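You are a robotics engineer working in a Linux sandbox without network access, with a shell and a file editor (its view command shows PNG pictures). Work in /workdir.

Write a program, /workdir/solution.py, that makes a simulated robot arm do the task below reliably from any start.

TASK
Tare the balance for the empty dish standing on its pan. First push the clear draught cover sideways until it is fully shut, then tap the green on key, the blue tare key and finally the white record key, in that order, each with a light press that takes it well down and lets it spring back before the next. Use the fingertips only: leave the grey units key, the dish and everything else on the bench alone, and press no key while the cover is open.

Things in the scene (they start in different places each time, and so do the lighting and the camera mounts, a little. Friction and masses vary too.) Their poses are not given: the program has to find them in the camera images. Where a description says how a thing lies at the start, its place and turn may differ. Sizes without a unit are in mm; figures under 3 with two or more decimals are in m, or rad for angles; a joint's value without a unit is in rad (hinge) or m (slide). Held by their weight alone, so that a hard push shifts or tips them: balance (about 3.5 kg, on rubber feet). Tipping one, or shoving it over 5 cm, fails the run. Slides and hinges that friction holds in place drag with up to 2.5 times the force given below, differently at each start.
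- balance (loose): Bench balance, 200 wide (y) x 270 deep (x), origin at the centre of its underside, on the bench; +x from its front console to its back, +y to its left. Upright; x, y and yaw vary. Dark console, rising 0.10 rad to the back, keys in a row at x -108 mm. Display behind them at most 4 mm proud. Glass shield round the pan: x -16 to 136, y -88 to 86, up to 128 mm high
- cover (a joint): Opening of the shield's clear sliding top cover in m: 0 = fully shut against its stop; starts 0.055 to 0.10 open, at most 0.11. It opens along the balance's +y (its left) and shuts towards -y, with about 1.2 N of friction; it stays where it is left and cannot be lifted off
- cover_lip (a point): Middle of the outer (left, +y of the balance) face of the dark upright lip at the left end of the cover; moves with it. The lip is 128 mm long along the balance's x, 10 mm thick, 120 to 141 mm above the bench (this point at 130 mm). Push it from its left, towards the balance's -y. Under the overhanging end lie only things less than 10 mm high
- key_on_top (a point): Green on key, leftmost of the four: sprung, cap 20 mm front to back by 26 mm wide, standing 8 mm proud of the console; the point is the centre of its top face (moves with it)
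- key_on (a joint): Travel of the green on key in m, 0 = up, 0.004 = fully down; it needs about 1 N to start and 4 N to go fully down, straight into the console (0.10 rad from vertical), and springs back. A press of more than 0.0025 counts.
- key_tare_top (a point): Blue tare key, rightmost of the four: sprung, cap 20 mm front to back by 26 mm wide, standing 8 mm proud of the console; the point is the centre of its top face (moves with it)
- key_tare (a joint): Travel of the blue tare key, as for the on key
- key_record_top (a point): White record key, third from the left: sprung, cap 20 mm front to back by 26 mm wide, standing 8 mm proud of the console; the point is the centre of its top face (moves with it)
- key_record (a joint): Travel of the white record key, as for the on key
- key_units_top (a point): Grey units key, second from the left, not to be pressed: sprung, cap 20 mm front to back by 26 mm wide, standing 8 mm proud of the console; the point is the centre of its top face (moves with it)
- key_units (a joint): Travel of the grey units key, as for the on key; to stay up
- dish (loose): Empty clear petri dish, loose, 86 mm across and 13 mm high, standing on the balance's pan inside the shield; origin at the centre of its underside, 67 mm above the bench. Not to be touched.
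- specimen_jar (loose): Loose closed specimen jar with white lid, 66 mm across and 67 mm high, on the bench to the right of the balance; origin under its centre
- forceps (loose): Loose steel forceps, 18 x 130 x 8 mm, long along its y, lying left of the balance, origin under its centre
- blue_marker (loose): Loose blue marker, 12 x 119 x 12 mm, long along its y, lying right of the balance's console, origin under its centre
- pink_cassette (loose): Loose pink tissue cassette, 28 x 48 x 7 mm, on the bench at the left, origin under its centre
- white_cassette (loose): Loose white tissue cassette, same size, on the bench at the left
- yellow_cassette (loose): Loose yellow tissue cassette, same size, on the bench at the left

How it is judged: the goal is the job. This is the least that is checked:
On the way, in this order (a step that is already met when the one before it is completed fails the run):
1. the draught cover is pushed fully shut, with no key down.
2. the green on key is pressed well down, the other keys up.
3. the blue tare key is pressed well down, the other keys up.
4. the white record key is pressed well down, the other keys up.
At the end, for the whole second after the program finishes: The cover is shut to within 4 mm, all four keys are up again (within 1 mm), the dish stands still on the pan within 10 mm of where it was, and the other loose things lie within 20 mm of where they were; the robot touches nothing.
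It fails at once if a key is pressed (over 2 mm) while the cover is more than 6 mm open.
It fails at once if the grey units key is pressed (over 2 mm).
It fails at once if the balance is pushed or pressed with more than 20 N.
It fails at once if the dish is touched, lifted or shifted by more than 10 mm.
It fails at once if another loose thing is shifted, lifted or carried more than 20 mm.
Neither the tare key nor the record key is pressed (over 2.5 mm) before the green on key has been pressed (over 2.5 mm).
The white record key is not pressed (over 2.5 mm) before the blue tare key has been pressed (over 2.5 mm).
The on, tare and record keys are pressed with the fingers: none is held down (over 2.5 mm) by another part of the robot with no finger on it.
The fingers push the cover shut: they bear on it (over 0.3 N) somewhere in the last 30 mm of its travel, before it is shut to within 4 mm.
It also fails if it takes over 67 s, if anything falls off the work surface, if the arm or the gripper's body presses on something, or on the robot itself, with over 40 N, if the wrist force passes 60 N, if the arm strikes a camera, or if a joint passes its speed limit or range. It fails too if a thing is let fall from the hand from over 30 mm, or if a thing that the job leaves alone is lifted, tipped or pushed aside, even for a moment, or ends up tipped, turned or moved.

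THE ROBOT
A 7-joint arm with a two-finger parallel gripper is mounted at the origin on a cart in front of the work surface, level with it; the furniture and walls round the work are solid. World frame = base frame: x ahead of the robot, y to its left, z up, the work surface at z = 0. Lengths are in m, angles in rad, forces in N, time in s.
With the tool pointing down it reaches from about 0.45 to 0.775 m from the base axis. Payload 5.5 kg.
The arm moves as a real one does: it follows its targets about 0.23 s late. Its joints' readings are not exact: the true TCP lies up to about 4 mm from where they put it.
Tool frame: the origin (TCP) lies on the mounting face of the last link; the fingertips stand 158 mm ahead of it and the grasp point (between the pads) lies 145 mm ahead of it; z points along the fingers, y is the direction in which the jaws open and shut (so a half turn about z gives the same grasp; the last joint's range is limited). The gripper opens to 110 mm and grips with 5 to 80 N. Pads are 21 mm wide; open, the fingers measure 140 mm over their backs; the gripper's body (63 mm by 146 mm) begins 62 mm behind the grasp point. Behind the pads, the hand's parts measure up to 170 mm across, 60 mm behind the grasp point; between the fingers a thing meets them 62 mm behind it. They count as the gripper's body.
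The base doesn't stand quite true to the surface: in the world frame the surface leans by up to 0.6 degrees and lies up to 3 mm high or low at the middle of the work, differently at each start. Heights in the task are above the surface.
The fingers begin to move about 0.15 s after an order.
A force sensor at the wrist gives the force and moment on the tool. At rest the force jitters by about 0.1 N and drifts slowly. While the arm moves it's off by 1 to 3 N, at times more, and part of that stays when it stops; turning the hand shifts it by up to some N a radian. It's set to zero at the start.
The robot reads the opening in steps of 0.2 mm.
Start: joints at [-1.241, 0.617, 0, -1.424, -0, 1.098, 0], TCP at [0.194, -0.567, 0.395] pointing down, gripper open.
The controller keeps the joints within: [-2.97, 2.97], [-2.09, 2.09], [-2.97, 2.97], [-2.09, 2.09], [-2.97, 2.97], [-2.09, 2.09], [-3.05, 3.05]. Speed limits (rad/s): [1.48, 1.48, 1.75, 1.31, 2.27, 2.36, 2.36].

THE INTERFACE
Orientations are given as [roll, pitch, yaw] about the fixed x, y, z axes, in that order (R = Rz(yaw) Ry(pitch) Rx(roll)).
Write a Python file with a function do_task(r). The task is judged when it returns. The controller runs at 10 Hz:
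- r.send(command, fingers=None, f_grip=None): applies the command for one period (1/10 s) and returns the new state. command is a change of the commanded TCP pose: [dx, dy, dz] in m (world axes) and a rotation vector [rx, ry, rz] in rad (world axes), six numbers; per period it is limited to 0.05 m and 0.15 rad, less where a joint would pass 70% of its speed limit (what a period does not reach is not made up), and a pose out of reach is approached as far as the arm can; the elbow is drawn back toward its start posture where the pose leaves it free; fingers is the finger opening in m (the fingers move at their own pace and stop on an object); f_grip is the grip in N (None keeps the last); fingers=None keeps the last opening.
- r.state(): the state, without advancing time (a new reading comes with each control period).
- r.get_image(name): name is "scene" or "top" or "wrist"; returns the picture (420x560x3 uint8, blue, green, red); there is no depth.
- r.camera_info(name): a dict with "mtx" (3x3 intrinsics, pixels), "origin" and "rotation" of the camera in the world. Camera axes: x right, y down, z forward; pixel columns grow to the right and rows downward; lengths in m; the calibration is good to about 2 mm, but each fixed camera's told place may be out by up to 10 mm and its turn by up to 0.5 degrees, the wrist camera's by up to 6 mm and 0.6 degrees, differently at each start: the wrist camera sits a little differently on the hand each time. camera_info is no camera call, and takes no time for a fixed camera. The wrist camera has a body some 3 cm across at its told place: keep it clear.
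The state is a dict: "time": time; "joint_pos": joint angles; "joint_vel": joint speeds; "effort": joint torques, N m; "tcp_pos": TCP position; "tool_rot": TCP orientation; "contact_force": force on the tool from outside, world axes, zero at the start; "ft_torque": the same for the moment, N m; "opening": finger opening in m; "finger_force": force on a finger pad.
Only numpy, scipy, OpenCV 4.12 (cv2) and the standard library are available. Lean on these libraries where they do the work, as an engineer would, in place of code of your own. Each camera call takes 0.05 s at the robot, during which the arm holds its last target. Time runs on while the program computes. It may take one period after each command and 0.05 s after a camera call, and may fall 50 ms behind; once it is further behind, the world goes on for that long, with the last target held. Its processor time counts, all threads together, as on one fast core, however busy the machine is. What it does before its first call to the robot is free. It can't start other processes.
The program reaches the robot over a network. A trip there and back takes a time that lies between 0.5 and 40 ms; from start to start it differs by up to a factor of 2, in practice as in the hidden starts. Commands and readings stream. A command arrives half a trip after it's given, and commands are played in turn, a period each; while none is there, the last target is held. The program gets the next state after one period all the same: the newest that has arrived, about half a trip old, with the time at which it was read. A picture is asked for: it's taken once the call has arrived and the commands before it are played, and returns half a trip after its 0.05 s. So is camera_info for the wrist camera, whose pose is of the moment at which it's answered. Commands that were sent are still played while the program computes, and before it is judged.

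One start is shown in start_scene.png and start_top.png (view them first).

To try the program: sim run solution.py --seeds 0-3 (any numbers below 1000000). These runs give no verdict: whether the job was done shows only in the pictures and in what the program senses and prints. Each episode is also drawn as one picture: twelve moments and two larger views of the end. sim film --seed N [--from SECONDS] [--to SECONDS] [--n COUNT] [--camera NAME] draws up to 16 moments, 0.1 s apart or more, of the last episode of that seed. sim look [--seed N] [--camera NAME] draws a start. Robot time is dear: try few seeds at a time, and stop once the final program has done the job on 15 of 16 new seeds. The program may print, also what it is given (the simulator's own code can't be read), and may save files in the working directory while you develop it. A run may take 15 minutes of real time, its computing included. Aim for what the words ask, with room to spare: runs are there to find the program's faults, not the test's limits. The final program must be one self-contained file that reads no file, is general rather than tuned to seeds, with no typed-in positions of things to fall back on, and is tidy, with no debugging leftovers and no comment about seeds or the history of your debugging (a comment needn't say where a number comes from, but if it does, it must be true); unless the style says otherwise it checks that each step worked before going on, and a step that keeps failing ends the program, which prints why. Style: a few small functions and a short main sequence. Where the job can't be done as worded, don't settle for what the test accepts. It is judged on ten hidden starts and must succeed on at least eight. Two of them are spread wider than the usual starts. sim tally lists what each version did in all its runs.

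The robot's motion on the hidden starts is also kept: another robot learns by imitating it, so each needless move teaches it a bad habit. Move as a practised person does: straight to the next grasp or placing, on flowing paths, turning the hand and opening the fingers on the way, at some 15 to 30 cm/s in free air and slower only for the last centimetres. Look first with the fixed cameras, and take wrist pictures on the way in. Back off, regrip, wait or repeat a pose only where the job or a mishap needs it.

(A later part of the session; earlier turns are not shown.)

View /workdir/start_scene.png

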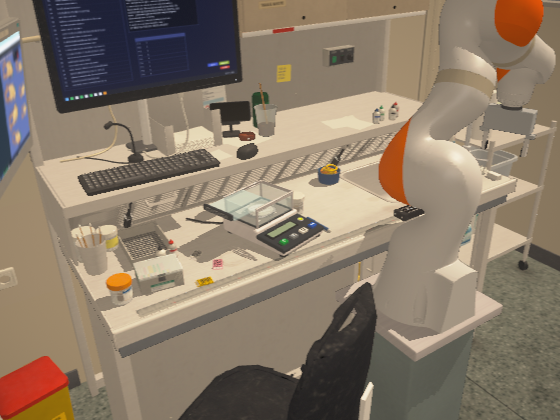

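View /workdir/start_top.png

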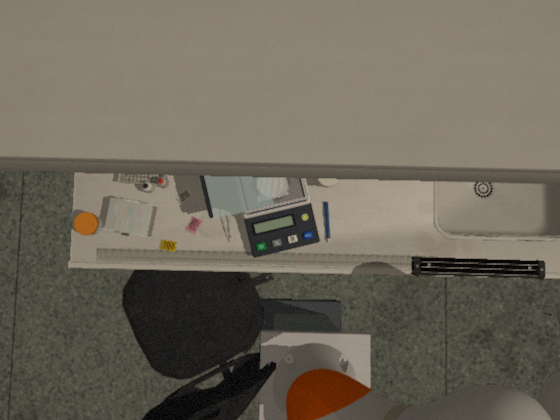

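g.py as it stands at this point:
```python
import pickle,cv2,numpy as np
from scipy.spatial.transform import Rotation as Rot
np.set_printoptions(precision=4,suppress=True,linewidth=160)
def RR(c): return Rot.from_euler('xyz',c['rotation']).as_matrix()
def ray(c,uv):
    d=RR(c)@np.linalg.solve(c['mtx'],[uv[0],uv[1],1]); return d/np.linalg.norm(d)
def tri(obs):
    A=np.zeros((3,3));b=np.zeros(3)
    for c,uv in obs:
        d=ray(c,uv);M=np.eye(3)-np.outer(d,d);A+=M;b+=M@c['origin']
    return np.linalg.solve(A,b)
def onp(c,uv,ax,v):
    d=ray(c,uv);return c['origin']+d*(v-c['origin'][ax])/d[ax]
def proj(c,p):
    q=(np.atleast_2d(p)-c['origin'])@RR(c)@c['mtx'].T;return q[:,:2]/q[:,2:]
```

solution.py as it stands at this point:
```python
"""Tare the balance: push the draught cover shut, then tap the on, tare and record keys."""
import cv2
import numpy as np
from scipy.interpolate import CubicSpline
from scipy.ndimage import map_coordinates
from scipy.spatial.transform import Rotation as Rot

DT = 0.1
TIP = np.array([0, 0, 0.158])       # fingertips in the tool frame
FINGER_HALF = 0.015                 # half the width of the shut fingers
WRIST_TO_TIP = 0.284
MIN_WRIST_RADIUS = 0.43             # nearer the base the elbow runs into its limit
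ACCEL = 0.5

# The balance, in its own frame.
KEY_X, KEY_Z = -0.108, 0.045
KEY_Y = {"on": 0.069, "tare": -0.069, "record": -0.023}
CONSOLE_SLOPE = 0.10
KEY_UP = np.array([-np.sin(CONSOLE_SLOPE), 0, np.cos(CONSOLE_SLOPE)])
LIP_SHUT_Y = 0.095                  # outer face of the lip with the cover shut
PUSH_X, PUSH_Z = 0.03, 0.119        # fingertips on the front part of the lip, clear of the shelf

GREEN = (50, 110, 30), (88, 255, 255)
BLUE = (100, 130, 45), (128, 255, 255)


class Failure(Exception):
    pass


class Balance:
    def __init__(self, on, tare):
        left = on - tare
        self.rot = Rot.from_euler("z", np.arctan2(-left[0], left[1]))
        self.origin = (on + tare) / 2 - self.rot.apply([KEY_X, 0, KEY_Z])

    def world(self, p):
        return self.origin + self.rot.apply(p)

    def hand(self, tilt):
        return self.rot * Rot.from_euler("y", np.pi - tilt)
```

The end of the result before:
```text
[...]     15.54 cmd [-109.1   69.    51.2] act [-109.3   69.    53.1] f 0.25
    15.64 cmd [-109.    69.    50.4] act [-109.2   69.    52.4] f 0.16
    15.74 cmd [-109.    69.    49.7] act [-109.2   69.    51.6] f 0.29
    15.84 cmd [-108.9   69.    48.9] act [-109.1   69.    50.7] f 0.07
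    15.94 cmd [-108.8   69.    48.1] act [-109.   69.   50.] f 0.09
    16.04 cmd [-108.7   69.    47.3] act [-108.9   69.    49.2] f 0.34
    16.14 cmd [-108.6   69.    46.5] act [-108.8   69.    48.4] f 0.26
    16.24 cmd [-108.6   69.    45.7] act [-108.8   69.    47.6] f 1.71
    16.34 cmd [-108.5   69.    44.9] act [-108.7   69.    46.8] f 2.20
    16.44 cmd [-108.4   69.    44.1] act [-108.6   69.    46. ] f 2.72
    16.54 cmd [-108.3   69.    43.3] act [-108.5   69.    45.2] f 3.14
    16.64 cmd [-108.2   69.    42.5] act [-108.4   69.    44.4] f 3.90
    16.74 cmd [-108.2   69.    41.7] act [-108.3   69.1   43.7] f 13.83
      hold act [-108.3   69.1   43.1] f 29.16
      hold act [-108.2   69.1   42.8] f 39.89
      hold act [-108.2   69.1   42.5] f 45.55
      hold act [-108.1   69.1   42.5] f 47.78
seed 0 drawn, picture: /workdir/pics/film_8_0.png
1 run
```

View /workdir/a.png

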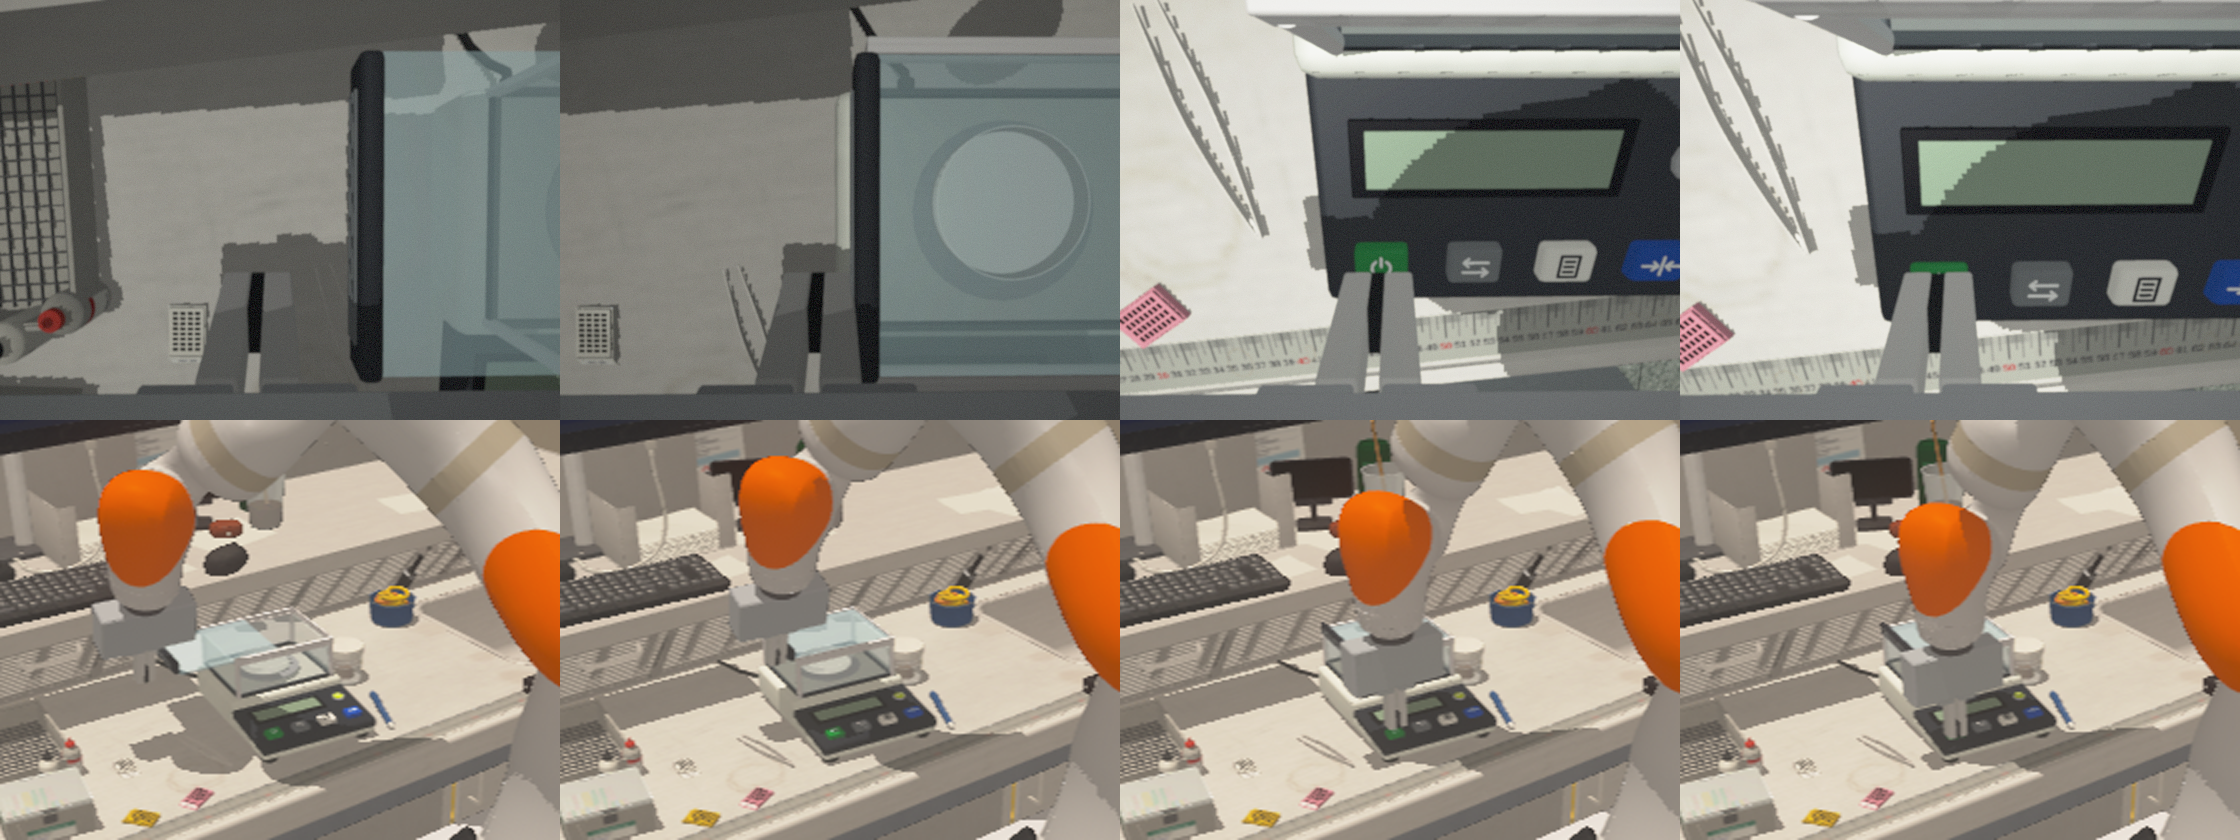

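```bash
cd /workdir; cat > solution.py <<'E'
"""Tare the balance: push the draught cover shut, then tap the on, tare and record keys.

The arm is very stiff, so both contacts are made by feel: the cover is crept onto its stop,
and a key's spring serves as a depth gauge, so that the press ends just short of the bottom.
"""
import cv2
import numpy as np
from scipy.interpolate import BSpline
from scipy.ndimage import map_coordinates, uniform_filter1d
from scipy.spatial.transform import Rotation as Rot, Slerp

# The robot.
DT = 0.1
EXPOSURE = 0.05
ACCEL = 0.45
TIP = np.array([0, 0, 0.158])          # fingertips in the tool frame
FINGER_HALF_X, FINGER_HALF_Y = 0.0105, 0.015   # the shut fingers
WRIST_TO_TIP = 0.284
MIN_WRIST_RADIUS = 0.43                # nearer the base the elbow runs into its limit

# The balance, in its own frame.
KEY_X, KEY_Z, KEY_HEIGHT = -0.108, 0.046, 0.008
KEY_Y = {"on": 0.069, "tare": -0.069, "record": -0.023}
KEY_SPAN = KEY_Y["on"] - KEY_Y["tare"]
KEY_PRELOAD, KEY_RATE = 1.0, 750.0     # the key's spring, N and N/m
PRESS_DEPTH = 0.0036
SLOPE = 0.10
KEY_UP = np.array([-np.sin(SLOPE), 0, np.cos(SLOPE)])
LIP_SHUT_Y, LIP_TOP, LIP_THICKNESS = 0.095, 0.141, 0.010
MAX_OPENING = 0.11
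PUSH_X, PUSH_Z = 0.03, 0.119           # the front part of the lip, away from the shelf
VIEW = np.array([-0.06, 0.125, 0.22])  # from here the wrist camera sees both keys and lip

GREEN = (50, 100, 30), (90, 255, 255)  # HSV
BLUE = (100, 120, 40), (128, 255, 255)


class Failure(Exception):
    """A step did not work."""


class Camera:
    def __init__(self, image, mtx, origin, rot):
        self.image, self.mtx, self.origin, self.rot = image, mtx, origin, rot
        self.grey = cv2.cvtColor(image, cv2.COLOR_BGR2GRAY).astype(np.float32)

    def ray(self, pixel):
        ray = self.rot.apply(np.linalg.solve(self.mtx, [*pixel, 1]))
        return ray / np.linalg.norm(ray)

    def at_height(self, pixel, z):
        ray = self.ray(pixel)
        return self.origin + ray * (z - self.origin[2]) / ray[2]

    def project(self, points):
        q = self.rot.inv().apply(points - self.origin) @ self.mtx.T
        return q[..., :2] / q[..., 2:]

    def brightness(self, points):
        return map_coordinates(self.grey, self.project(points).T[::-1], order=1, cval=255)


class Balance:
    """The balance's pose, from the centres of its on and tare keys' tops."""

    def __init__(self, on, tare):
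        left = on - tare
        self.rot = Rot.from_euler("z", np.arctan2(-left[0], left[1]))
        self.origin = (on + tare) / 2 - self.rot.apply([KEY_X, 0, KEY_Z])
        self.lip_y = LIP_SHUT_Y + MAX_OPENING
        self.height_doubt = 0.007

    def world(self, points):
        return self.origin + self.rot.apply(points)

    def key(self, name):
        return self.world([KEY_X, KEY_Y[name], KEY_Z])

    def hand(self, tilt):
        """Fingers down, leaning by tilt to the balance's back; the camera on the far side."""
        return self.rot * Rot.from_euler("y", np.pi - tilt)

    def reachable_tilt(self, wanted, tips):
        """The tilt nearest to the wanted one at which the arm reaches all these points."""
        for tilt in np.arange(wanted, -0.3, -0.01):
            wrists = np.array(tips) - self.hand(tilt).apply([0, 0, WRIST_TO_TIP])
            if np.hypot(wrists[:, 0], wrists[:, 1]).min() >= MIN_WRIST_RADIUS:
                return tilt
        raise Failure("the balance stands too near the robot")


def tip_pose(state):
    rot = Rot.from_euler("xyz", state["tool_rot"])
    return state["tcp_pos"] + rot.apply(TIP), rot


class Arm:
    """Moves the shut fingertips; tip, rot and velocity are the commanded ones."""

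    def __init__(self, r):
        self.r = r
        self.tip, self.rot = tip_pose(r.state())
        self.velocity = np.zeros(3)
        info = r.camera_info("wrist")
        self.cam_mtx = info["mtx"]
        self.cam_offset = self.rot.inv().apply(info["origin"] - self.tip)
        self.cam_rot = self.rot.inv() * Rot.from_euler("xyz", info["rotation"])

    def step(self, tip, rot=None):
        """Commands one period; returns the measured fingertip position and force."""
        rot = self.rot if rot is None else rot
        shift = (tip - rot.apply(TIP)) - (self.tip - self.rot.apply(TIP))
        state = self.r.send(np.r_[shift, (rot * self.rot.inv()).as_rotvec()], fingers=0.0)
        self.velocity, self.tip, self.rot = (tip - self.tip) / DT, tip, rot
        return tip_pose(state)[0], state["contact_force"]

    def glide(self, corners, rot=None, speed=0.25, end_speed=0.0):
        """Follows the corners, rounded off, to the last one, turning to rot on the way."""
        points = np.vstack([self.tip, *corners])
        degree = min(2, len(points) - 1)
        knots = np.r_[[0] * degree, np.linspace(0, 1, len(points) - degree + 1), [1] * degree]
        path = BSpline(knots, points, degree)(np.linspace(0, 1, 300))
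        s = np.r_[0, np.cumsum(np.linalg.norm(np.diff(path, axis=0), axis=1) + 1e-9)]
        tangent = np.gradient(path, s, axis=0)
        bend = np.linalg.norm(np.gradient(tangent, s, axis=0), axis=1)
        limit = np.minimum(speed ** 2, ACCEL / (bend + 1e-6))
        limit[0], limit[-1] = max(self.velocity @ tangent[0], 0) ** 2, end_speed ** 2
        v = np.sqrt((limit + 2 * ACCEL * np.abs(s[:, None] - s)).min(axis=1))
        t = np.r_[0, np.cumsum(2 * np.diff(s) / (v[1:] + v[:-1]))]
        turn = Slerp([0, 1], Rot.concatenate([self.rot, self.rot if rot is None else rot]))
        for time in np.linspace(0, t[-1], int(t[-1] / DT) + 2)[1:]:
            share = np.interp(time, t, s) / s[-1]
            self.step(np.array([np.interp(time, t, axis) for axis in path.T]),
                      turn(0.5 - 0.5 * np.cos(np.pi * share)))

    def settle(self):
        for _ in range(4):
            self.step(self.tip)

    def wrist_camera(self):
        """A wrist picture with the camera's pose at that moment; the arm may be moving."""
        before = self.r.state()
        image = self.r.get_image("wrist")
        after = self.r.state()
        share = np.clip(1 - EXPOSURE / max(after["time"] - before["time"], EXPOSURE), 0, 1)
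        (tip0, rot0), (tip1, rot1) = tip_pose(before), tip_pose(after)
        tip = tip0 + share * (tip1 - tip0)
        rot = Slerp([0, 1], Rot.concatenate([rot0, rot1]))(share)
        cam = Camera(image, self.cam_mtx, tip + rot.apply(self.cam_offset), rot * self.cam_rot)
        cam.origin = cam.origin + mount_error(cam, tip - rot.apply([FINGER_HALF_X, 0, 0]))
        return cam


def mount_error(cam, pad_end):
    """The camera shift that lines the black strip of the shut pads up with its known end."""
    left, top = np.round(cam.project(pad_end)).astype(int) - (25, 25)
    patch = cv2.blur(cam.grey[top:top + 75, left:left + 50], (3, 3))
    black, finger = patch[-10:].min(), np.median(patch[-10:])
    _, labels = cv2.connectedComponents((patch < (black + finger) / 2).astype(np.uint8))
    rows, cols = np.nonzero(labels == labels[-1, patch[-1].argmin()])
    if rows.min() == 0 or np.ptp(cols) > 22:   # merged with something dark behind it
        return np.zeros(3)
    ray = cam.ray((left + cols[rows < rows.min() + 5].mean(), top + rows.min() - 0.5))
    to_pad = pad_end - cam.origin
    return to_pad - ray * (to_pad @ ray)


def key_candidates(cam, colour):
    """Top centres of the blobs of this colour that have about a key's size."""
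    mask = cv2.inRange(cv2.cvtColor(cam.image, cv2.COLOR_BGR2HSV), *colour)
    mask = cv2.morphologyEx(mask, cv2.MORPH_CLOSE, np.ones((3, 3), np.uint8))
    for contour in cv2.findContours(mask, cv2.RETR_EXTERNAL, cv2.CHAIN_APPROX_SIMPLE)[0]:
        m = cv2.moments(cv2.convexHull(contour))
        if m["m00"] < 8:
            continue
        centre = cam.at_height((m["m10"] / m["m00"], m["m01"] / m["m00"]), KEY_Z - KEY_HEIGHT / 2)
        length = (max(cv2.minAreaRect(contour)[1]) + 1) / cam.mtx[0, 0]
        if 0.015 < length * np.linalg.norm(centre - cam.origin) < 0.045:
            yield centre + [0, 0, KEY_HEIGHT / 2]


def find_balance(cam):
    """A green and a blue key the right distance apart with dark console around, or None."""
    console = [[KEY_X + dx, y, KEY_Z - KEY_HEIGHT] for dx in (-0.016, 0.018)
               for y in (-0.046, 0, 0.046)]
    blues = list(key_candidates(cam, BLUE))
    found = []
    for on in key_candidates(cam, GREEN):
        for tare in blues:
            if abs(np.linalg.norm(on - tare) - KEY_SPAN) < 0.012 and on[1] > tare[1]:
                balance = Balance(on, tare)
                found.append((np.median(cam.brightness(balance.world(console))), balance))
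    return min(found, key=lambda f: f[0])[1] if found else None


def find_lip(cam, balance):
    """The y of the lip's outer face: the darkest bar along the cover's track."""
    ys = np.arange(LIP_SHUT_Y - LIP_THICKNESS, LIP_SHUT_Y + MAX_OPENING, 0.001)
    grid = [[x, y, LIP_TOP] for y in ys for x in np.linspace(0.005, 0.05, 8)]
    profile = cam.brightness(balance.world(grid)).reshape(len(ys), -1).mean(axis=1)
    darkest = uniform_filter1d(profile, 7).argmin()
    if profile[darkest] > 0.6 * np.median(profile):
        return balance.lip_y
    lighter = profile[darkest:] > (profile[darkest] + np.median(profile)) / 2
    return ys[darkest + lighter.argmax()] if lighter.any() else balance.lip_y


def first_look(r):
    for name in ("top", "scene", "top"):
        info = r.camera_info(name)
        balance = find_balance(Camera(r.get_image(name), info["mtx"], info["origin"],
                                      Rot.from_euler("xyz", info["rotation"])))
        if balance:
            return balance
    raise Failure("the fixed cameras do not show the balance's keys")


def close_look(arm):
    for _ in range(3):
        cam = arm.wrist_camera()
        balance = find_balance(cam)
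        if balance:
            balance.lip_y = find_lip(cam, balance)
            return balance
        arm.settle()
    raise Failure("the wrist camera does not show the balance's keys")


def swing_in(arm, balance):
    """Sweeps round the base and along the console to the viewpoint, still moving there."""
    entry = balance.world(VIEW - [0, 0.12, 0])
    middle = (arm.tip + entry) / 2
    middle[:2] *= (MIN_WRIST_RADIUS + 0.08) / np.hypot(*middle[:2])
    arm.glide([middle, entry, balance.world(VIEW)], balance.hand(0), speed=0.28, end_speed=0.16)


def shut_cover(arm, balance):
    """Comes down left of the lip and pushes it until the cover's stop is felt."""
    creep, doubt = 0.005, 0.006
    push = balance.rot.apply([0, -1, 0])
    stop = balance.world([PUSH_X, LIP_SHUT_Y + FINGER_HALF_Y, PUSH_Z])
    touch_y = max(balance.lip_y, LIP_SHUT_Y + 0.02) + FINGER_HALF_Y
    corners = balance.world([[VIEW[0] + 0.03, touch_y + 0.025, 0.20],
                             [PUSH_X, touch_y + 0.025, 0.16],
                             [PUSH_X, touch_y + 0.025, PUSH_Z],
                             [PUSH_X, touch_y, PUSH_Z]])
    arm.glide(corners, balance.hand(balance.reachable_tilt(0.3, [stop])), end_speed=0.07)
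    arm.glide([stop - doubt * push], speed=0.08, end_speed=creep)

    drag, stopped = [], False
    while not stopped and (arm.tip - stop) @ push < 0.012:
        tip, force = arm.step(arm.tip + creep * DT * push)
        drag.append(-force @ push)
        stopped = len(drag) > 3 and drag[-1] - np.median(drag[-6:-1]) > 2.5
    arm.step(arm.tip - 0.007 * push)
    arm.glide_from_cover = True
    if not stopped or (stop - tip) @ push > doubt + 0.002:
        raise Failure("the cover's stop was not felt where it should be")


def fit_spring(heights, forces):
    """The height of the key's top and the force offset that best explain these readings."""
    tops = np.arange(min(heights) - 0.0001, max(heights), 0.00005)
    depth = tops[:, None] - heights
    offsets = forces - (depth > 0) * (KEY_PRELOAD + KEY_RATE * depth)
    best = offsets.var(axis=1).argmin()
    return tops[best], offsets[best].mean()


def press_key(arm, balance, name):
    """Arches over to a key and presses it nearly to the bottom."""
    creep = 0.008
    up = balance.rot.apply(KEY_UP)
    tilt = balance.reachable_tilt(SLOPE, [balance.key(k) for k in KEY_Y])
    key = balance.key(name) + up * FINGER_HALF_X * np.sin(SLOPE - tilt)
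    margin = balance.height_doubt + 0.003
    if (arm.tip - key) @ up < 0.03:
        lead = arm.tip + up * (0.024 - (arm.tip - key) @ up)
        corners = [lead, key + 0.028 * up]
    else:
        corners = [*balance.world([[-0.05, LIP_SHUT_Y + 0.03, PUSH_Z + 0.005]]), key + 0.05 * up]
    arm.glide([*corners, key + (margin + 0.006) * up, key + margin * up],
              balance.hand(tilt), end_speed=creep)

    heights, forces, target = [], [], margin
    for _ in range(60):
        target -= creep * DT
        if len(heights) > 2:
            top, offset = fit_spring(np.array(heights[-12:]), np.array(forces[-12:]))
            depth, load = top - heights[-1], forces[-1] - offset
            if depth > PRESS_DEPTH - 0.0003 or forces[-1] - min(forces) > 6:
                break
            if depth > 0:
                target = max(target, top - PRESS_DEPTH)
        if target < -0.012:
            break
        tip, force = arm.step(key + target * up)
        if (tip - key) @ up < margin + 0.002:
            heights.append((tip - key) @ up)
            forces.append(force @ up)
    arm.step(arm.tip + 0.004 * up)
    loads = np.array(forces[-8:]) - np.median(forces[:3])
    if np.sum((loads > 0.7) & (loads < 5)) < 3 or loads.max() < 2.5:
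        raise Failure(f"the {name} key's spring was not felt")
    balance.origin = balance.origin + top * up
    balance.height_doubt = 0.002


def do_task(r):
    arm = Arm(r)
    swing_in(arm, first_look(r))
    balance = close_look(arm)
    shut_cover(arm, balance)
    for name in KEY_Y:
        press_key(arm, balance, name)
    arm.glide([arm.tip + [0, 0, 0.04]])
    arm.settle()
E
cat > mk.py <<'E'
# builds dbg.py: solution.py plus logging
src=open('solution.py').read()
open('dbg.py','w').write(src+'''
import pickle,hashlib
_do=do_task
LOG=dict(steps=[],pics=[],ev=[])
def _wrap(n):
    f=globals()[n]
    def g(*a,**k):
        i=len(LOG['steps'])
        try:
            o=f(*a,**k)
        except Exception as e:
            LOG['ev'].append((n,i,len(LOG['steps']),'EXC '+str(e)));raise
        v=o
        if isinstance(o,Balance): v=(o.origin.copy(),o.rot.as_euler('xyz')[2],o.lip_y)
        if n=='mount_error': LOG['cam']=(a[0].image,a[0].mtx,a[0].origin+o,a[0].rot.as_euler('xyz'))
        LOG['ev'].append((n,i,len(LOG['steps']),v));return o
    globals()[n]=g
for _n in('first_look','close_look','mount_error','shut_cover','press_key','fit_spring'):_wrap(_n)
_st=Arm.step
def _step(s,*a,**k):
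    o=_st(s,*a,**k);LOG['steps'].append((s.r.state(),s.tip,o[0]));return o
Arm.step=_step
def do_task(r):
    try:_do(r)
    finally:
        LOG['end']={c:r.get_image(c) for c in('wrist','scene','top')}
        h=hashlib.md5(r.camera_info('top')['origin'].tobytes()).hexdigest()[:6]
        print('LOG',h);pickle.dump(LOG,open('/workdir/d/r_%s.pkl'%h,'wb'))
''')
E
cat > an.py <<'E'
from g import *
import sys,re
txt=open(sys.argv[1]).read();V=len(sys.argv)>2
ims=[]
for blk in re.split(r'(?m)^(?=seed \d+: )',txt)[1:]:
    h=re.search(r'LOG (\w+)',blk)
    print('\n'.join(l for l in blk.split('\n') if l.strip() and not re.search('LOG|drawn|printed:|runs?$',l)).replace("\n  peaks (forces smoothed over 0.04 s; joint_speed as a share of its limit)",""))
    if not h: continue
    L=pickle.load(open(f'd/r_{h[1]}.pkl','rb'));E=L['ev'];S=L['steps']
    ev=lambda n:[e for e in E if e[0]==n]
    for e in E:
        if isinstance(e[3],str): print('  !!',e)
    O,yaw,lip=ev('close_look')[0][3];Rb=Rot.from_euler('z',yaw);f=ev('first_look')[0][3]
    print('  pose',O[:2],'yaw %.3f lip %.3f'%(yaw,lip),'fixed err',((f[0]-O)*1e3).round(1)[:2],'%.3f'%(f[1]-yaw),'mount',(Rb.inv().apply(ev('mount_error')[0][3])*1e3).round(1))
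    A=Rb.inv().apply(np.array([s[2] for s in S])-O)*1e3;C=Rb.inv().apply(np.array([s[1] for s in S])-O)*1e3;F=Rb.inv().apply([s[0]['contact_force'] for s in S]);T=np.array([s[0]['time'] for s in S])
    q=np.array([s[0]['joint_pos'] for s in S]);b=ev('shut_cover')[0][2]
    print('  stop y %.1f x %.1f z %.1f dF %.1f  q4min %.2f q7 %.2f maxdt %.2f t_shut %.1f'%(A[b-3:b+3,1].min(),A[b-1,0],A[b-1,2],F[b-3:b+3,1].max()-np.median(F[b-9:b-3,1]),q[:,3].min(),abs(q[:,6]).max(),np.diff(T).max(),T[b-1]))
    up=np.array([-np.sin(.1),0,np.cos(.1)]);H=(A-[-108,0,46])@up;Fu=F@up
    out=[]
    for e in ev('press_key'):
        b=e[2];k=b-3+H[b-3:b+3].argmin();j=k
        w=Fu[b-16:b+3];d=np.diff(Fu[b-13:b-3]);j=b-13+np.argmax(d>0.7) if (d>.7).any() else b-13+d.argmax()
        out.append('top %.1f depth %.1f..%.1f F %.2f xy %.1f %.1f'%((H[j]+H[j+1])/2,H[j+1]-H[k],H[j]-H[k],Fu[b-3:b+2].max()-np.median(Fu[j-2:j+1]),A[k,0],A[k,1]))
    print('  '+' | '.join(out))
    m=(abs(A[:,1]-23)<28)&(abs(A[:,0]+108)<21);print('  over grey min h %.1f'%H[m].min() if m.any() else '')
    if V:
        for i in range(25,len(S)):print('%3d %.2f'%(i,T[i]),C[i].round(1),A[i].round(1),F[i].round(2),'%.2f %.2f'%(H[i],Fu[i]),[round(e[3][0]*1e3,2) for e in ev('fit_spring') if e[1]==i+1])
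    im,K,o,r_=L['cam'];c=dict(mtx=K,origin=o,rotation=r_);im=im.copy()
    for p in [[-.108,y,.046] for y in(.069,.023,-.023,-.069)]+[[x,lip,.141] for x in(0,.02,.04)]:
        cv2.circle(im,tuple(proj(c,O+Rb.apply(p))[0].round().astype(int)),2,(0,0,255),-1)
    ims.append(np.hstack([cv2.resize(im,(448,336)),cv2.resize(L['end']['scene'][130:280,190:390],(448,336),interpolation=2)]))
if len(ims)%2: ims.append(ims[0]*0)
cv2.imwrite('a.png',np.vstack([np.hstack(ims[i:i+2]) for i in range(0,len(ims),2)]))
E
python3 mk.py; sim run dbg.py --seeds 1 > o.txt; python3 an.py o.txt v
```

View /workdir/a.png

```text
seed 1: ran (19.57 s): {'wrist_N': 12.99, 'joint_speed': 0.39}
  pose [0.5502 0.031 ] yaw 0.264 lip 0.161 fixed err [-9.9 14.5] -0.002 mount [ 3.  -3.7 -2.1]
  stop y 108.1 x 29.9 z 119.0 dF 9.1  q4min -2.05 q7 0.44 maxdt 0.17 t_shut 7.5
  top -0.3 depth 3.3..4.1 F 3.70 xy -107.6 69.0 | top -0.4 depth 3.0..3.8 F 3.40 xy -107.7 -69.0 | top -0.3 depth 3.0..3.8 F 3.50 xy -107.6 -23.0
  over grey min h 19.6
 25 2.68 [-93.   -6.9 221.4] [-116.6  -69.4  222.6] [3.49 4.14 1.13] 176.59 0.78 []
 26 2.78 [-84.6  19.8 220.9] [-105.8  -43.7  222.1] [3.8  6.1  2.44] 174.97 2.05 []
 27 2.88 [-77.5  46.8 220.6] [-96.  -17.5 221.6] [3.25 6.97 0.33] 173.51 0.01 []
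 28 2.98 [-71.8  74.2 220.3] [-87.3   9.  221.1] [ 2.77  6.39 -0.42] 172.20 -0.69 []
 29 3.08 [-68.  100.8 220.1] [-79.8  35.9 220.8] [ 3.32  6.37 -1.38] 171.09 -1.70 []
 30 3.18 [-66.1 123.5 220. ] [-73.7  62.9 220.5] [ 3.69  6.74 -0.39] 170.21 -0.76 []
 31 3.28 [-65.6 141.7 220. ] [-69.5  88.7 220.3] [ 4.62  7.91 -0.81] 169.57 -1.27 []
 32 3.45 [-56.8 155.5 215. ] [-66.1 123.3 220. ] [2.8  8.38 1.22] 168.99 0.94 []
 33 3.55 [-44.8 171.8 208.1] [-63.  137.1 218.6] [ 2.39  7.32 -0.29] 167.30 -0.53 []
 34 3.65 [-30.4 187.  199.4] [-56.3 150.9 214.9] [ 2.97  6.8  -0.96] 162.93 -1.25 []
 35 3.75 [-17.  196.5 191. ] [-46.1 165.4 209.1] [5.04 7.08 0.47] 156.11 -0.04 []
 36 3.85 [ -4.8 200.6 183.1] [-34.1 178.7 201.7] [ 3.81  8.29 -0.62] 147.59 -1.00 []
 37 3.95 [  7.5 201.  174.7] [-21.7 188.9 193.9] [ 1.04  7.95 -2.03] 138.53 -2.12 []
 38 4.05 [ 20.2 201.  162.8] [ -9.3 195.1 185.8] [3.13 8.78 1.42] 129.21 1.10 []
 39 4.15 [ 27.6 201.  151. ] [  3.1 198.1 176.5] [3.08 6.81 1.87] 118.78 1.55 []
 40 4.25 [ 30.  201.  139.9] [ 14.2 199.6 166. ] [2.65 6.06 0.68] 107.25 0.42 []
 41 4.35 [ 30.  199.2 130. ] [ 22.  200.3 155. ] [3.37 6.76 1.83] 95.49 1.48 []
 42 4.45 [ 30.  194.1 123.6] [ 26.5 200.1 144.3] [2.11 7.43 1.57] 84.43 1.35 []
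 43 4.55 [ 30.  185.  119.8] [ 28.5 198.3 135. ] [3.37 7.56 1.51] 74.95 1.17 []
 44 4.65 [ 30. 176. 119.] [ 29.4 193.6 127.9] [2.62 6.49 1.12] 67.78 0.86 []
 45 4.75 [ 30.  168.6 119. ] [ 29.8 186.9 123.4] [2.4  7.38 1.28] 63.21 1.03 []
 46 4.85 [ 30.  161.3 119. ] [ 29.9 179.3 120.9] [2.47 7.11 1.38] 60.80 1.12 []
 47 4.95 [ 30.  153.9 119. ] [ 30.1 172.  119.9] [0.65 9.4  3.64] 59.78 3.55 []
 48 5.05 [ 30.  146.6 119. ] [ 30.2 164.5 119.5] [ 0.53 10.09  3.87] 59.30 3.80 []
 49 5.15 [ 30.  139.2 119. ] [ 30.2 157.1 119.3] [1.31 9.67 4.44] 59.10 4.29 []
 50 5.25 [ 30.  131.8 119. ] [ 30.2 149.7 119.2] [ 0.98 10.57  2.8 ] 59.00 2.69 []
 51 5.35 [ 30.  124.5 119. ] [ 30.1 142.3 119.1] [0.14 9.15 4.16] 58.94 4.13 []
 52 5.45 [ 30.  118.4 119. ] [ 30.1 134.9 119.1] [0.67 9.67 3.46] 58.93 3.38 []
 53 5.55 [ 30. 116. 119.] [ 30.1 127.9 119. ] [0.83 9.16 4.34] 58.89 4.24 []
 54 5.65 [ 30.  115.5 119. ] [ 30.  122.4 119. ] [0.61 9.26 3.  ] 58.89 2.92 []
 55 5.75 [ 30. 115. 119.] [ 30.  118.9 119. ] [ 0.7  10.1   3.28] 58.89 3.19 []
 56 5.85 [ 30.  114.5 119. ] [ 30.  116.9 119. ] [0.42 9.46 3.29] 58.90 3.23 []
 57 5.95 [ 30. 114. 119.] [ 30.  115.9 119. ] [0.14 9.89 2.94] 58.88 2.91 []
 58 6.05 [ 30.  113.5 119. ] [ 30.  115.1 119. ] [0.5  9.58 3.44] 58.89 3.37 []
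 59 6.15 [ 30. 113. 119.] [ 30.  114.5 119. ] [0.45 9.81 3.12] 58.89 3.06 []
 60 6.25 [ 30.  112.5 119. ] [ 30.  113.9 119. ] [ 0.27 10.05  3.55] 58.89 3.51 []
 61 6.35 [ 30. 112. 119.] [ 30.  113.4 119. ] [0.01 9.72 2.94] 58.88 2.92 []
 62 6.45 [ 30.  111.5 119. ] [ 30.  112.9 119. ] [0.19 9.76 3.21] 58.89 3.18 []
 63 6.55 [ 30. 111. 119.] [ 30.  112.4 119. ] [0.36 9.98 3.39] 58.89 3.33 []
 64 6.65 [ 30.  110.5 119. ] [ 30.  111.9 119. ] [0.25 9.73 3.37] 58.87 3.33 []
 65 6.75 [ 30. 110. 119.] [ 30.  111.4 119. ] [0.42 9.82 3.5 ] 58.89 3.44 []
 66 6.85 [ 30.  109.5 119. ] [ 30.  110.9 119. ] [0.3  9.96 3.37] 58.88 3.32 []
 67 6.95 [ 30. 109. 119.] [ 30.  110.4 119. ] [ 0.12 10.01  3.48] 58.89 3.45 []
 68 7.05 [ 30.  108.5 119. ] [ 30.  109.9 119. ] [0.5  9.54 3.27] 58.87 3.20 []
 69 7.15 [ 30. 108. 119.] [ 29.9 109.4 119. ] [0.17 9.91 3.71] 58.86 3.67 []
 70 7.25 [ 30.  107.5 119. ] [ 30.  108.9 119. ] [-0.1   9.64  3.53] 58.90 3.52 []
 71 7.35 [ 30. 107. 119.] [ 29.9 108.3 119. ] [-0.42  9.5   3.68] 58.88 3.70 []
 72 7.45 [ 30.  106.5 119. ] [ 29.9 108.2 119. ] [-1.07 16.2   5.07] 58.89 5.15 []
 73 7.55 [ 30.  113.5 119. ] [ 29.9 108.1 119. ] [-1.77 18.99  5.67] 58.90 5.82 []
 74 7.65 [ 27.  113.9 119.2] [ 29.9 108.9 119. ] [1.94 6.11 1.44] 58.88 1.24 []
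 75 7.75 [ 20.1 114.8 119.6] [ 29.1 111.2 119.1] [2.1  6.47 2.08] 59.02 1.86 []
 76 7.85 [  9.2 115.9 120. ] [ 26.1 112.9 119.2] [2.28 7.75 1.23] 59.48 0.99 []
 77 7.95 [ -5.9 116.8 120.3] [ 20.  114.3 119.5] [3.66 6.96 1.9 ] 60.37 1.53 []
 78 8.05 [-25.  116.5 120.1] [ 10.3 115.4 119.9] [2.12 8.41 0.45] 61.68 0.23 []
 79 8.15 [-46.7 113.5 118.5] [ -3.2 116.  120. ] [2.94 5.98 1.59] 63.18 1.28 []
 80 8.25 [-64.4 107.8 115.7] [-20.3 115.3 119.5] [1.03 8.16 1.27] 64.37 1.16 []
 81 8.35 [-78.2  99.8 111.7] [-38.6 112.7 118. ] [1.16 8.13 1.22] 64.74 1.10 []
 82 8.45 [-90.3  89.2 106.1] [-55.6 107.7 115.5] [3.16 7.52 0.87] 63.94 0.55 []
 83 8.55 [-101.2   79.3   99.1] [-70.6 100.5 111.8] [2.18 8.41 1.  ] 61.75 0.77 []
 84 8.65 [-108.3   72.6   91.5] [-83.7  91.7 106.8] [2.1  7.4  0.83] 58.04 0.62 []
 85 8.75 [-111.3   69.5   84.2] [-94.6  83.3 100.6] [3.18 6.36 0.58] 53.02 0.26 []
 86 8.85 [-111.1   69.    76.5] [-102.4   76.8   93.9] [2.58 5.57 0.65] 47.07 0.39 []
 87 8.95 [-110.1   69.    66.5] [-107.    72.7   86.7] [ 2.26  6.79 -0.07] 40.37 -0.29 []
 88 9.05 [-109.4   69.    59.7] [-108.9   70.7   78.7] [ 3.86  6.55 -0.24] 32.62 -0.62 []
 89 9.15 [-109.1   69.    56.9] [-109.3   69.7   70.6] [3.4  6.9  0.42] 24.61 0.08 []
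 90 9.25 [-109.    69.    56.1] [-109.3   69.3   64.2] [ 3.97  7.11 -0.01] 18.25 -0.41 []
 91 9.35 [-108.9   69.    55.3] [-109.2   69.2   60.1] [ 2.94  6.79 -0.1 ] 14.13 -0.39 []
 92 9.45 [-108.9   69.    54.5] [-109.1   69.1   57.7] [ 3.14  7.24 -0.05] 11.73 -0.36 []
 93 9.55 [-108.8   69.    53.7] [-109.    69.    56.2] [3.61 7.28 0.17] 10.21 -0.19 []
 94 9.65 [-108.7   69.    52.9] [-108.9   69.    55.1] [3.41 6.82 0.28] 9.10 -0.06 [np.float64(8.06)]
 95 9.75 [-108.6   69.    52.1] [-108.8   69.    54.1] [3.35 7.09 0.66] 8.17 0.32 [np.float64(7.27)]
 96 9.85 [-108.5   69.    51.3] [-108.7   69.    53.3] [3.05 7.06 0.54] 7.31 0.24 [np.float64(6.26)]
 97 9.95 [-108.5   69.    50.5] [-108.6   69.    52.5] [2.97 7.11 0.04] 6.49 -0.26 [np.float64(5.45)]
 98 10.05 [-108.4   69.    49.7] [-108.6   69.    51.6] [3.52 7.14 0.52] 5.67 0.16 [np.float64(4.62)]
 99 10.15 [-108.3   69.    48.9] [-108.5   69.    50.8] [3.32 6.93 0.59] 4.85 0.26 [np.float64(3.81)]
100 10.25 [-108.2   69.    48.1] [-108.4   69.    50. ] [3.4  6.8  0.36] 4.06 0.02 [np.float64(3.02)]
101 10.35 [-108.1   69.    47.3] [-108.3   69.    49.3] [3.25 6.71 0.42] 3.27 0.09 [np.float64(2.22)]
102 10.45 [-108.1   69.    46.5] [-108.3   69.    48.4] [3.45 7.08 0.62] 2.46 0.27 [np.float64(1.42)]
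103 10.55 [-108.    69.    45.7] [-108.2   69.    47.7] [3.48 6.86 0.1 ] 1.67 -0.25 [np.float64(0.62)]
104 10.65 [-107.9   69.    44.9] [-108.1   69.    46.9] [3.46 6.99 0.22] 0.87 -0.13 [np.float64(-0.18)]
105 10.75 [-107.8   69.    44.2] [-108.    69.    46.1] [3.56 7.12 0.09] 0.07 -0.26 [np.float64(-0.97)]
106 10.85 [-107.7   69.    43.4] [-107.9   69.    45.3] [2.99 7.39 1.78] -0.72 1.48 [np.float64(-1.06)]
107 10.95 [-107.7   69.    42.6] [-107.9   69.    44.5] [3.22 7.28 2.3 ] -1.52 1.97 [np.float64(-1.11)]
108 11.05 [-107.6   69.    42.3] [-107.8   69.    43.7] [2.72 7.3  2.66] -2.31 2.38 [np.float64(-1.2)]
109 11.15 [-107.6   69.    42.2] [-107.7   69.    43.1] [2.84 7.14 2.62] -2.96 2.33 [np.float64(-1.45)]
110 11.25 [-107.6   69.    41.9] [-107.7   69.    42.6] [2.72 7.14 3.39] -3.39 3.10 [np.float64(-1.44)]
111 11.35 [-107.6   69.    41.9] [-107.6   69.    42.3] [2.77 7.18 3.23] -3.68 2.94 [np.float64(-1.48)]
112 11.45 [-107.6   69.    41.9] [-107.6   69.    42.2] [2.6  6.99 3.51] -3.87 3.23 [np.float64(-1.51)]
113 11.55 [-107.6   69.    41.9] [-107.6   69.    42. ] [2.66 7.08 3.74] -3.99 3.46 [np.float64(-1.48)]
114 11.65 [-108.    69.    45.8] [-107.6   69.    42. ] [2.61 6.95 3.28] -4.00 3.00 []
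115 11.75 [-108.6   67.8   51.6] [-107.8   69.    43.1] [2.86 7.18 2.36] -2.93 2.07 []
116 11.85 [-109.2   62.5   58.3] [-108.    68.7   46.1] [2.9  7.68 0.35] 0.06 0.06 []
117 11.95 [-109.8   51.7   64. ] [-108.5   66.7   50.7] [3.62 7.41 0.3 ] 4.69 -0.06 []
118 12.05 [-110.2   35.8   68.1] [-108.9   61.6   56.1] [ 3.99  7.81 -0.13] 10.15 -0.53 []
119 12.15 [-110.5   15.3   70.6] [-109.3   52.2   61.3] [ 3.44  8.45 -0.2 ] 15.35 -0.54 []
120 12.25 [-110.6   -8.5   71.5] [-109.5   38.2   65.5] [3.19 8.91 0.45] 19.55 0.13 []
121 12.35 [-110.6  -29.3   71.7] [-109.5   20.    68.4] [ 4.17  7.08 -0.31] 22.46 -0.73 []
122 12.45 [-110.5  -45.8   71.2] [-109.5   -0.2   70.1] [3.77 6.96 0.86] 24.16 0.48 []
123 12.55 [-110.4  -58.2   69.9] [-109.6  -19.7   70.8] [4.22 6.45 1.67] 24.87 1.24 []
124 12.65 [-110.2  -66.1   67.9] [-109.8  -36.7   70.7] [3.61 6.18 1.34] 24.74 0.97 []
125 12.75 [-109.9  -69.    65.1] [-109.9  -50.1   69.8] [2.24 5.29 1.29] 23.84 1.06 []
126 12.85 [-109.4  -69.    60.1] [-109.9  -59.4   68.1] [3.65 6.25 0.52] 22.14 0.16 []
127 12.95 [-108.7  -69.    53.3] [-109.7  -64.6   65.2] [3.62 6.64 1.39] 19.24 1.02 []
128 13.05 [-108.4  -69.    50.4] [-109.4  -67.1   60.8] [2.97 7.07 0.72] 14.82 0.42 []
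129 13.15 [-108.4  -69.    49.6] [-109.   -68.2   56.2] [3.23 7.41 0.41] 10.27 0.09 []
130 13.25 [-108.3  -69.    48.8] [-108.7  -68.6   53. ] [3.97 7.36 0.11] 7.01 -0.28 []
131 13.35 [-108.2  -69.    48. ] [-108.5  -68.9   51. ] [3.73 6.95 0.06] 4.98 -0.31 []
132 13.45 [-108.1  -69.    47.3] [-108.4  -68.9   49.6] [3.17 6.57 0.36] 3.61 0.04 []
133 13.55 [-108.   -69.    46.5] [-108.3  -69.    48.5] [3.45 7.13 0.51] 2.56 0.16 [np.float64(3.0)]
134 13.65 [-108.   -69.    45.7] [-108.2  -69.    47.6] [3.67 6.96 0.18] 1.66 -0.19 [np.float64(2.1)]
135 13.75 [-107.9  -69.    44.9] [-108.1  -69.    46.8] [3.57 6.94 0.28] 0.81 -0.08 [np.float64(1.25)]
136 13.85 [-107.8  -69.    44.1] [-108.  -69.   46.] [ 3.57  7.2  -0.32] -0.01 -0.68 [np.float64(0.43)]
137 13.95 [-107.7  -69.    43.3] [-107.9  -69.    45.2] [2.85 7.33 1.28] -0.80 0.99 [np.float64(-0.06)]
138 14.05 [-107.6  -69.    42.5] [-107.8  -69.    44.4] [2.97 7.05 2.06] -1.59 1.75 [np.float64(0.05)]
139 14.15 [-107.6  -69.    41.9] [-107.8  -69.    43.6] [3.03 7.13 2.53] -2.38 2.21 [np.float64(0.06)]
140 14.25 [-107.6  -69.    41.9] [-107.7  -69.    42.9] [2.62 7.18 3.48] -3.10 3.20 [np.float64(0.19)]
141 14.35 [-107.6  -69.    42.1] [-107.6  -69.    42.4] [2.47 7.17 3.38] -3.59 3.11 [np.float64(0.15)]
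142 14.45 [-107.6  -69.    42. ] [-107.6  -69.    42.2] [2.04 7.47 3.43] -3.80 3.21 [np.float64(0.09)]
143 14.55 [-108.  -69.   46.] [-107.7  -69.    42.2] [2.34 7.39 3.06] -3.83 2.81 []
144 14.65 [-108.6  -68.6   52.1] [-107.8  -69.    43.3] [2.64 6.85 2.28] -2.75 2.01 []
145 14.75 [-109.5  -65.5   61.1] [-108.1  -68.9   46.3] [ 3.69  6.43 -0.9 ] 0.35 -1.27 []
146 14.85 [-110.2  -59.1   67.5] [-108.6  -67.8   51.7] [3.29 6.72 0.47] 5.71 0.14 []
147 14.95 [-110.5  -48.9   71.1] [-109.2  -64.9   58.2] [ 2.56  5.76 -0.23] 12.28 -0.49 []
148 15.05 [-110.6  -35.9   71.8] [-109.6  -59.2   64. ] [3.25 6.41 0.65] 18.10 0.32 []
149 15.15 [-110.4  -27.    70.2] [-110.   -50.4   67.9] [2.92 5.95 0.35] 22.02 0.05 []
150 15.25 [-110.1  -23.3   66.7] [-110.1  -40.6   69.6] [3.11 7.51 0.14] 23.65 -0.17 []
151 15.35 [-109.5  -23.    60.7] [-110.1  -32.5   69. ] [3.66 7.03 0.89] 23.08 0.52 []
152 15.45 [-108.8  -23.    53.5] [-109.8  -27.5   66.2] [2.82 7.37 0.76] 20.29 0.47 []
153 15.55 [-108.5  -23.    50.5] [-109.4  -25.    61.5] [2.96 7.49 0.12] 15.56 -0.18 []
154 15.65 [-108.4  -23.    49.7] [-109.   -23.9   56.6] [ 2.94  7.24 -0.64] 10.69 -0.93 []
155 15.75 [-108.3  -23.    48.9] [-108.7  -23.4   53.2] [ 3.25  7.67 -0.79] 7.26 -1.11 []
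156 15.85 [-108.2  -23.    48.1] [-108.5  -23.2   51.1] [3.15 7.13 0.19] 5.13 -0.13 []
157 15.95 [-108.1  -23.    47.3] [-108.4  -23.1   49.7] [3.13 6.85 0.13] 3.73 -0.18 []
158 16.05 [-108.1  -23.    46.5] [-108.3  -23.    48.7] [2.95 6.97 0.02] 2.67 -0.27 [np.float64(3.02)]
159 16.15 [-108.   -23.    45.8] [-108.2  -23.    47.7] [3.23 6.95 0.24] 1.75 -0.08 [np.float64(2.1)]
160 16.25 [-107.9  -23.    45. ] [-108.1  -23.    46.9] [3.08 7.05 0.06] 0.90 -0.25 [np.float64(1.25)]
161 16.35 [-107.8  -23.    44.2] [-108.   -23.    46.1] [2.97 6.89 0.16] 0.08 -0.13 [np.float64(0.43)]
162 16.45 [-107.7  -23.    43.4] [-107.9  -23.    45.3] [3.01 7.01 1.51] -0.71 1.21 [np.float64(0.24)]
163 16.55 [-107.7  -23.    42.6] [-107.8  -23.    44.5] [2.52 7.27 1.82] -1.50 1.56 [np.float64(0.1)]
164 16.65 [-107.6  -23.    42.1] [-107.8  -23.    43.7] [2.65 7.15 2.57] -2.30 2.30 [np.float64(0.1)]
165 16.75 [-107.6  -23.    42.1] [-107.7  -23.    43. ] [2.22 7.34 3.36] -3.00 3.12 [np.float64(0.2)]
166 16.85 [-107.6  -23.    42.2] [-107.6  -23.    42.5] [2.35 7.16 3.17] -3.47 2.92 [np.float64(0.13)]
167 16.95 [-107.6  -23.    42.1] [-107.6  -23.    42.3] [2.1  7.06 3.59] -3.68 3.36 [np.float64(0.12)]
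168 17.05 [-108.   -23.    46.1] [-107.6  -23.    42.3] [2.36 7.1  3.23] -3.72 2.98 []
169 17.15 [-108.   -23.    51.2] [-107.8  -23.    43.3] [2.95 7.45 2.08] -2.67 1.77 []
170 17.25 [-108.   -23.    59.8] [-108.   -23.    46.1] [ 3.17  7.06 -1.02] 0.14 -1.33 []
171 17.35 [-108.   -23.    70.8] [-108.   -23.    51.1] [ 3.23  6.6  -1.68] 5.09 -1.99 []
172 17.45 [-108.   -23.    79.3] [-107.9  -23.    58.5] [3.32 7.2  0.46] 12.48 0.12 []
173 17.55 [-108.   -23.    84.4] [-107.9  -23.1   67.1] [ 3.79  7.51 -0.68] 21.00 -1.05 []
174 17.65 [-108.   -23.    86.1] [-107.8  -23.1   74.8] [2.7  6.72 0.34] 28.63 0.07 []
175 17.75 [-108.   -23.    86.1] [-107.9  -23.1   80.3] [3.24 7.33 0.95] 34.12 0.63 []
176 17.85 [-108.   -23.    86.1] [-107.9  -23.    83.4] [3.85 7.11 0.58] 37.24 0.19 []
177 17.95 [-108.   -23.    86.1] [-108.   -23.    84.9] [3.33 7.19 0.03] 38.72 -0.30 []
178 18.05 [-108.   -23.    86.1] [-108.   -23.    85.6] [3.38 7.19 0.1 ] 39.39 -0.23 []
```

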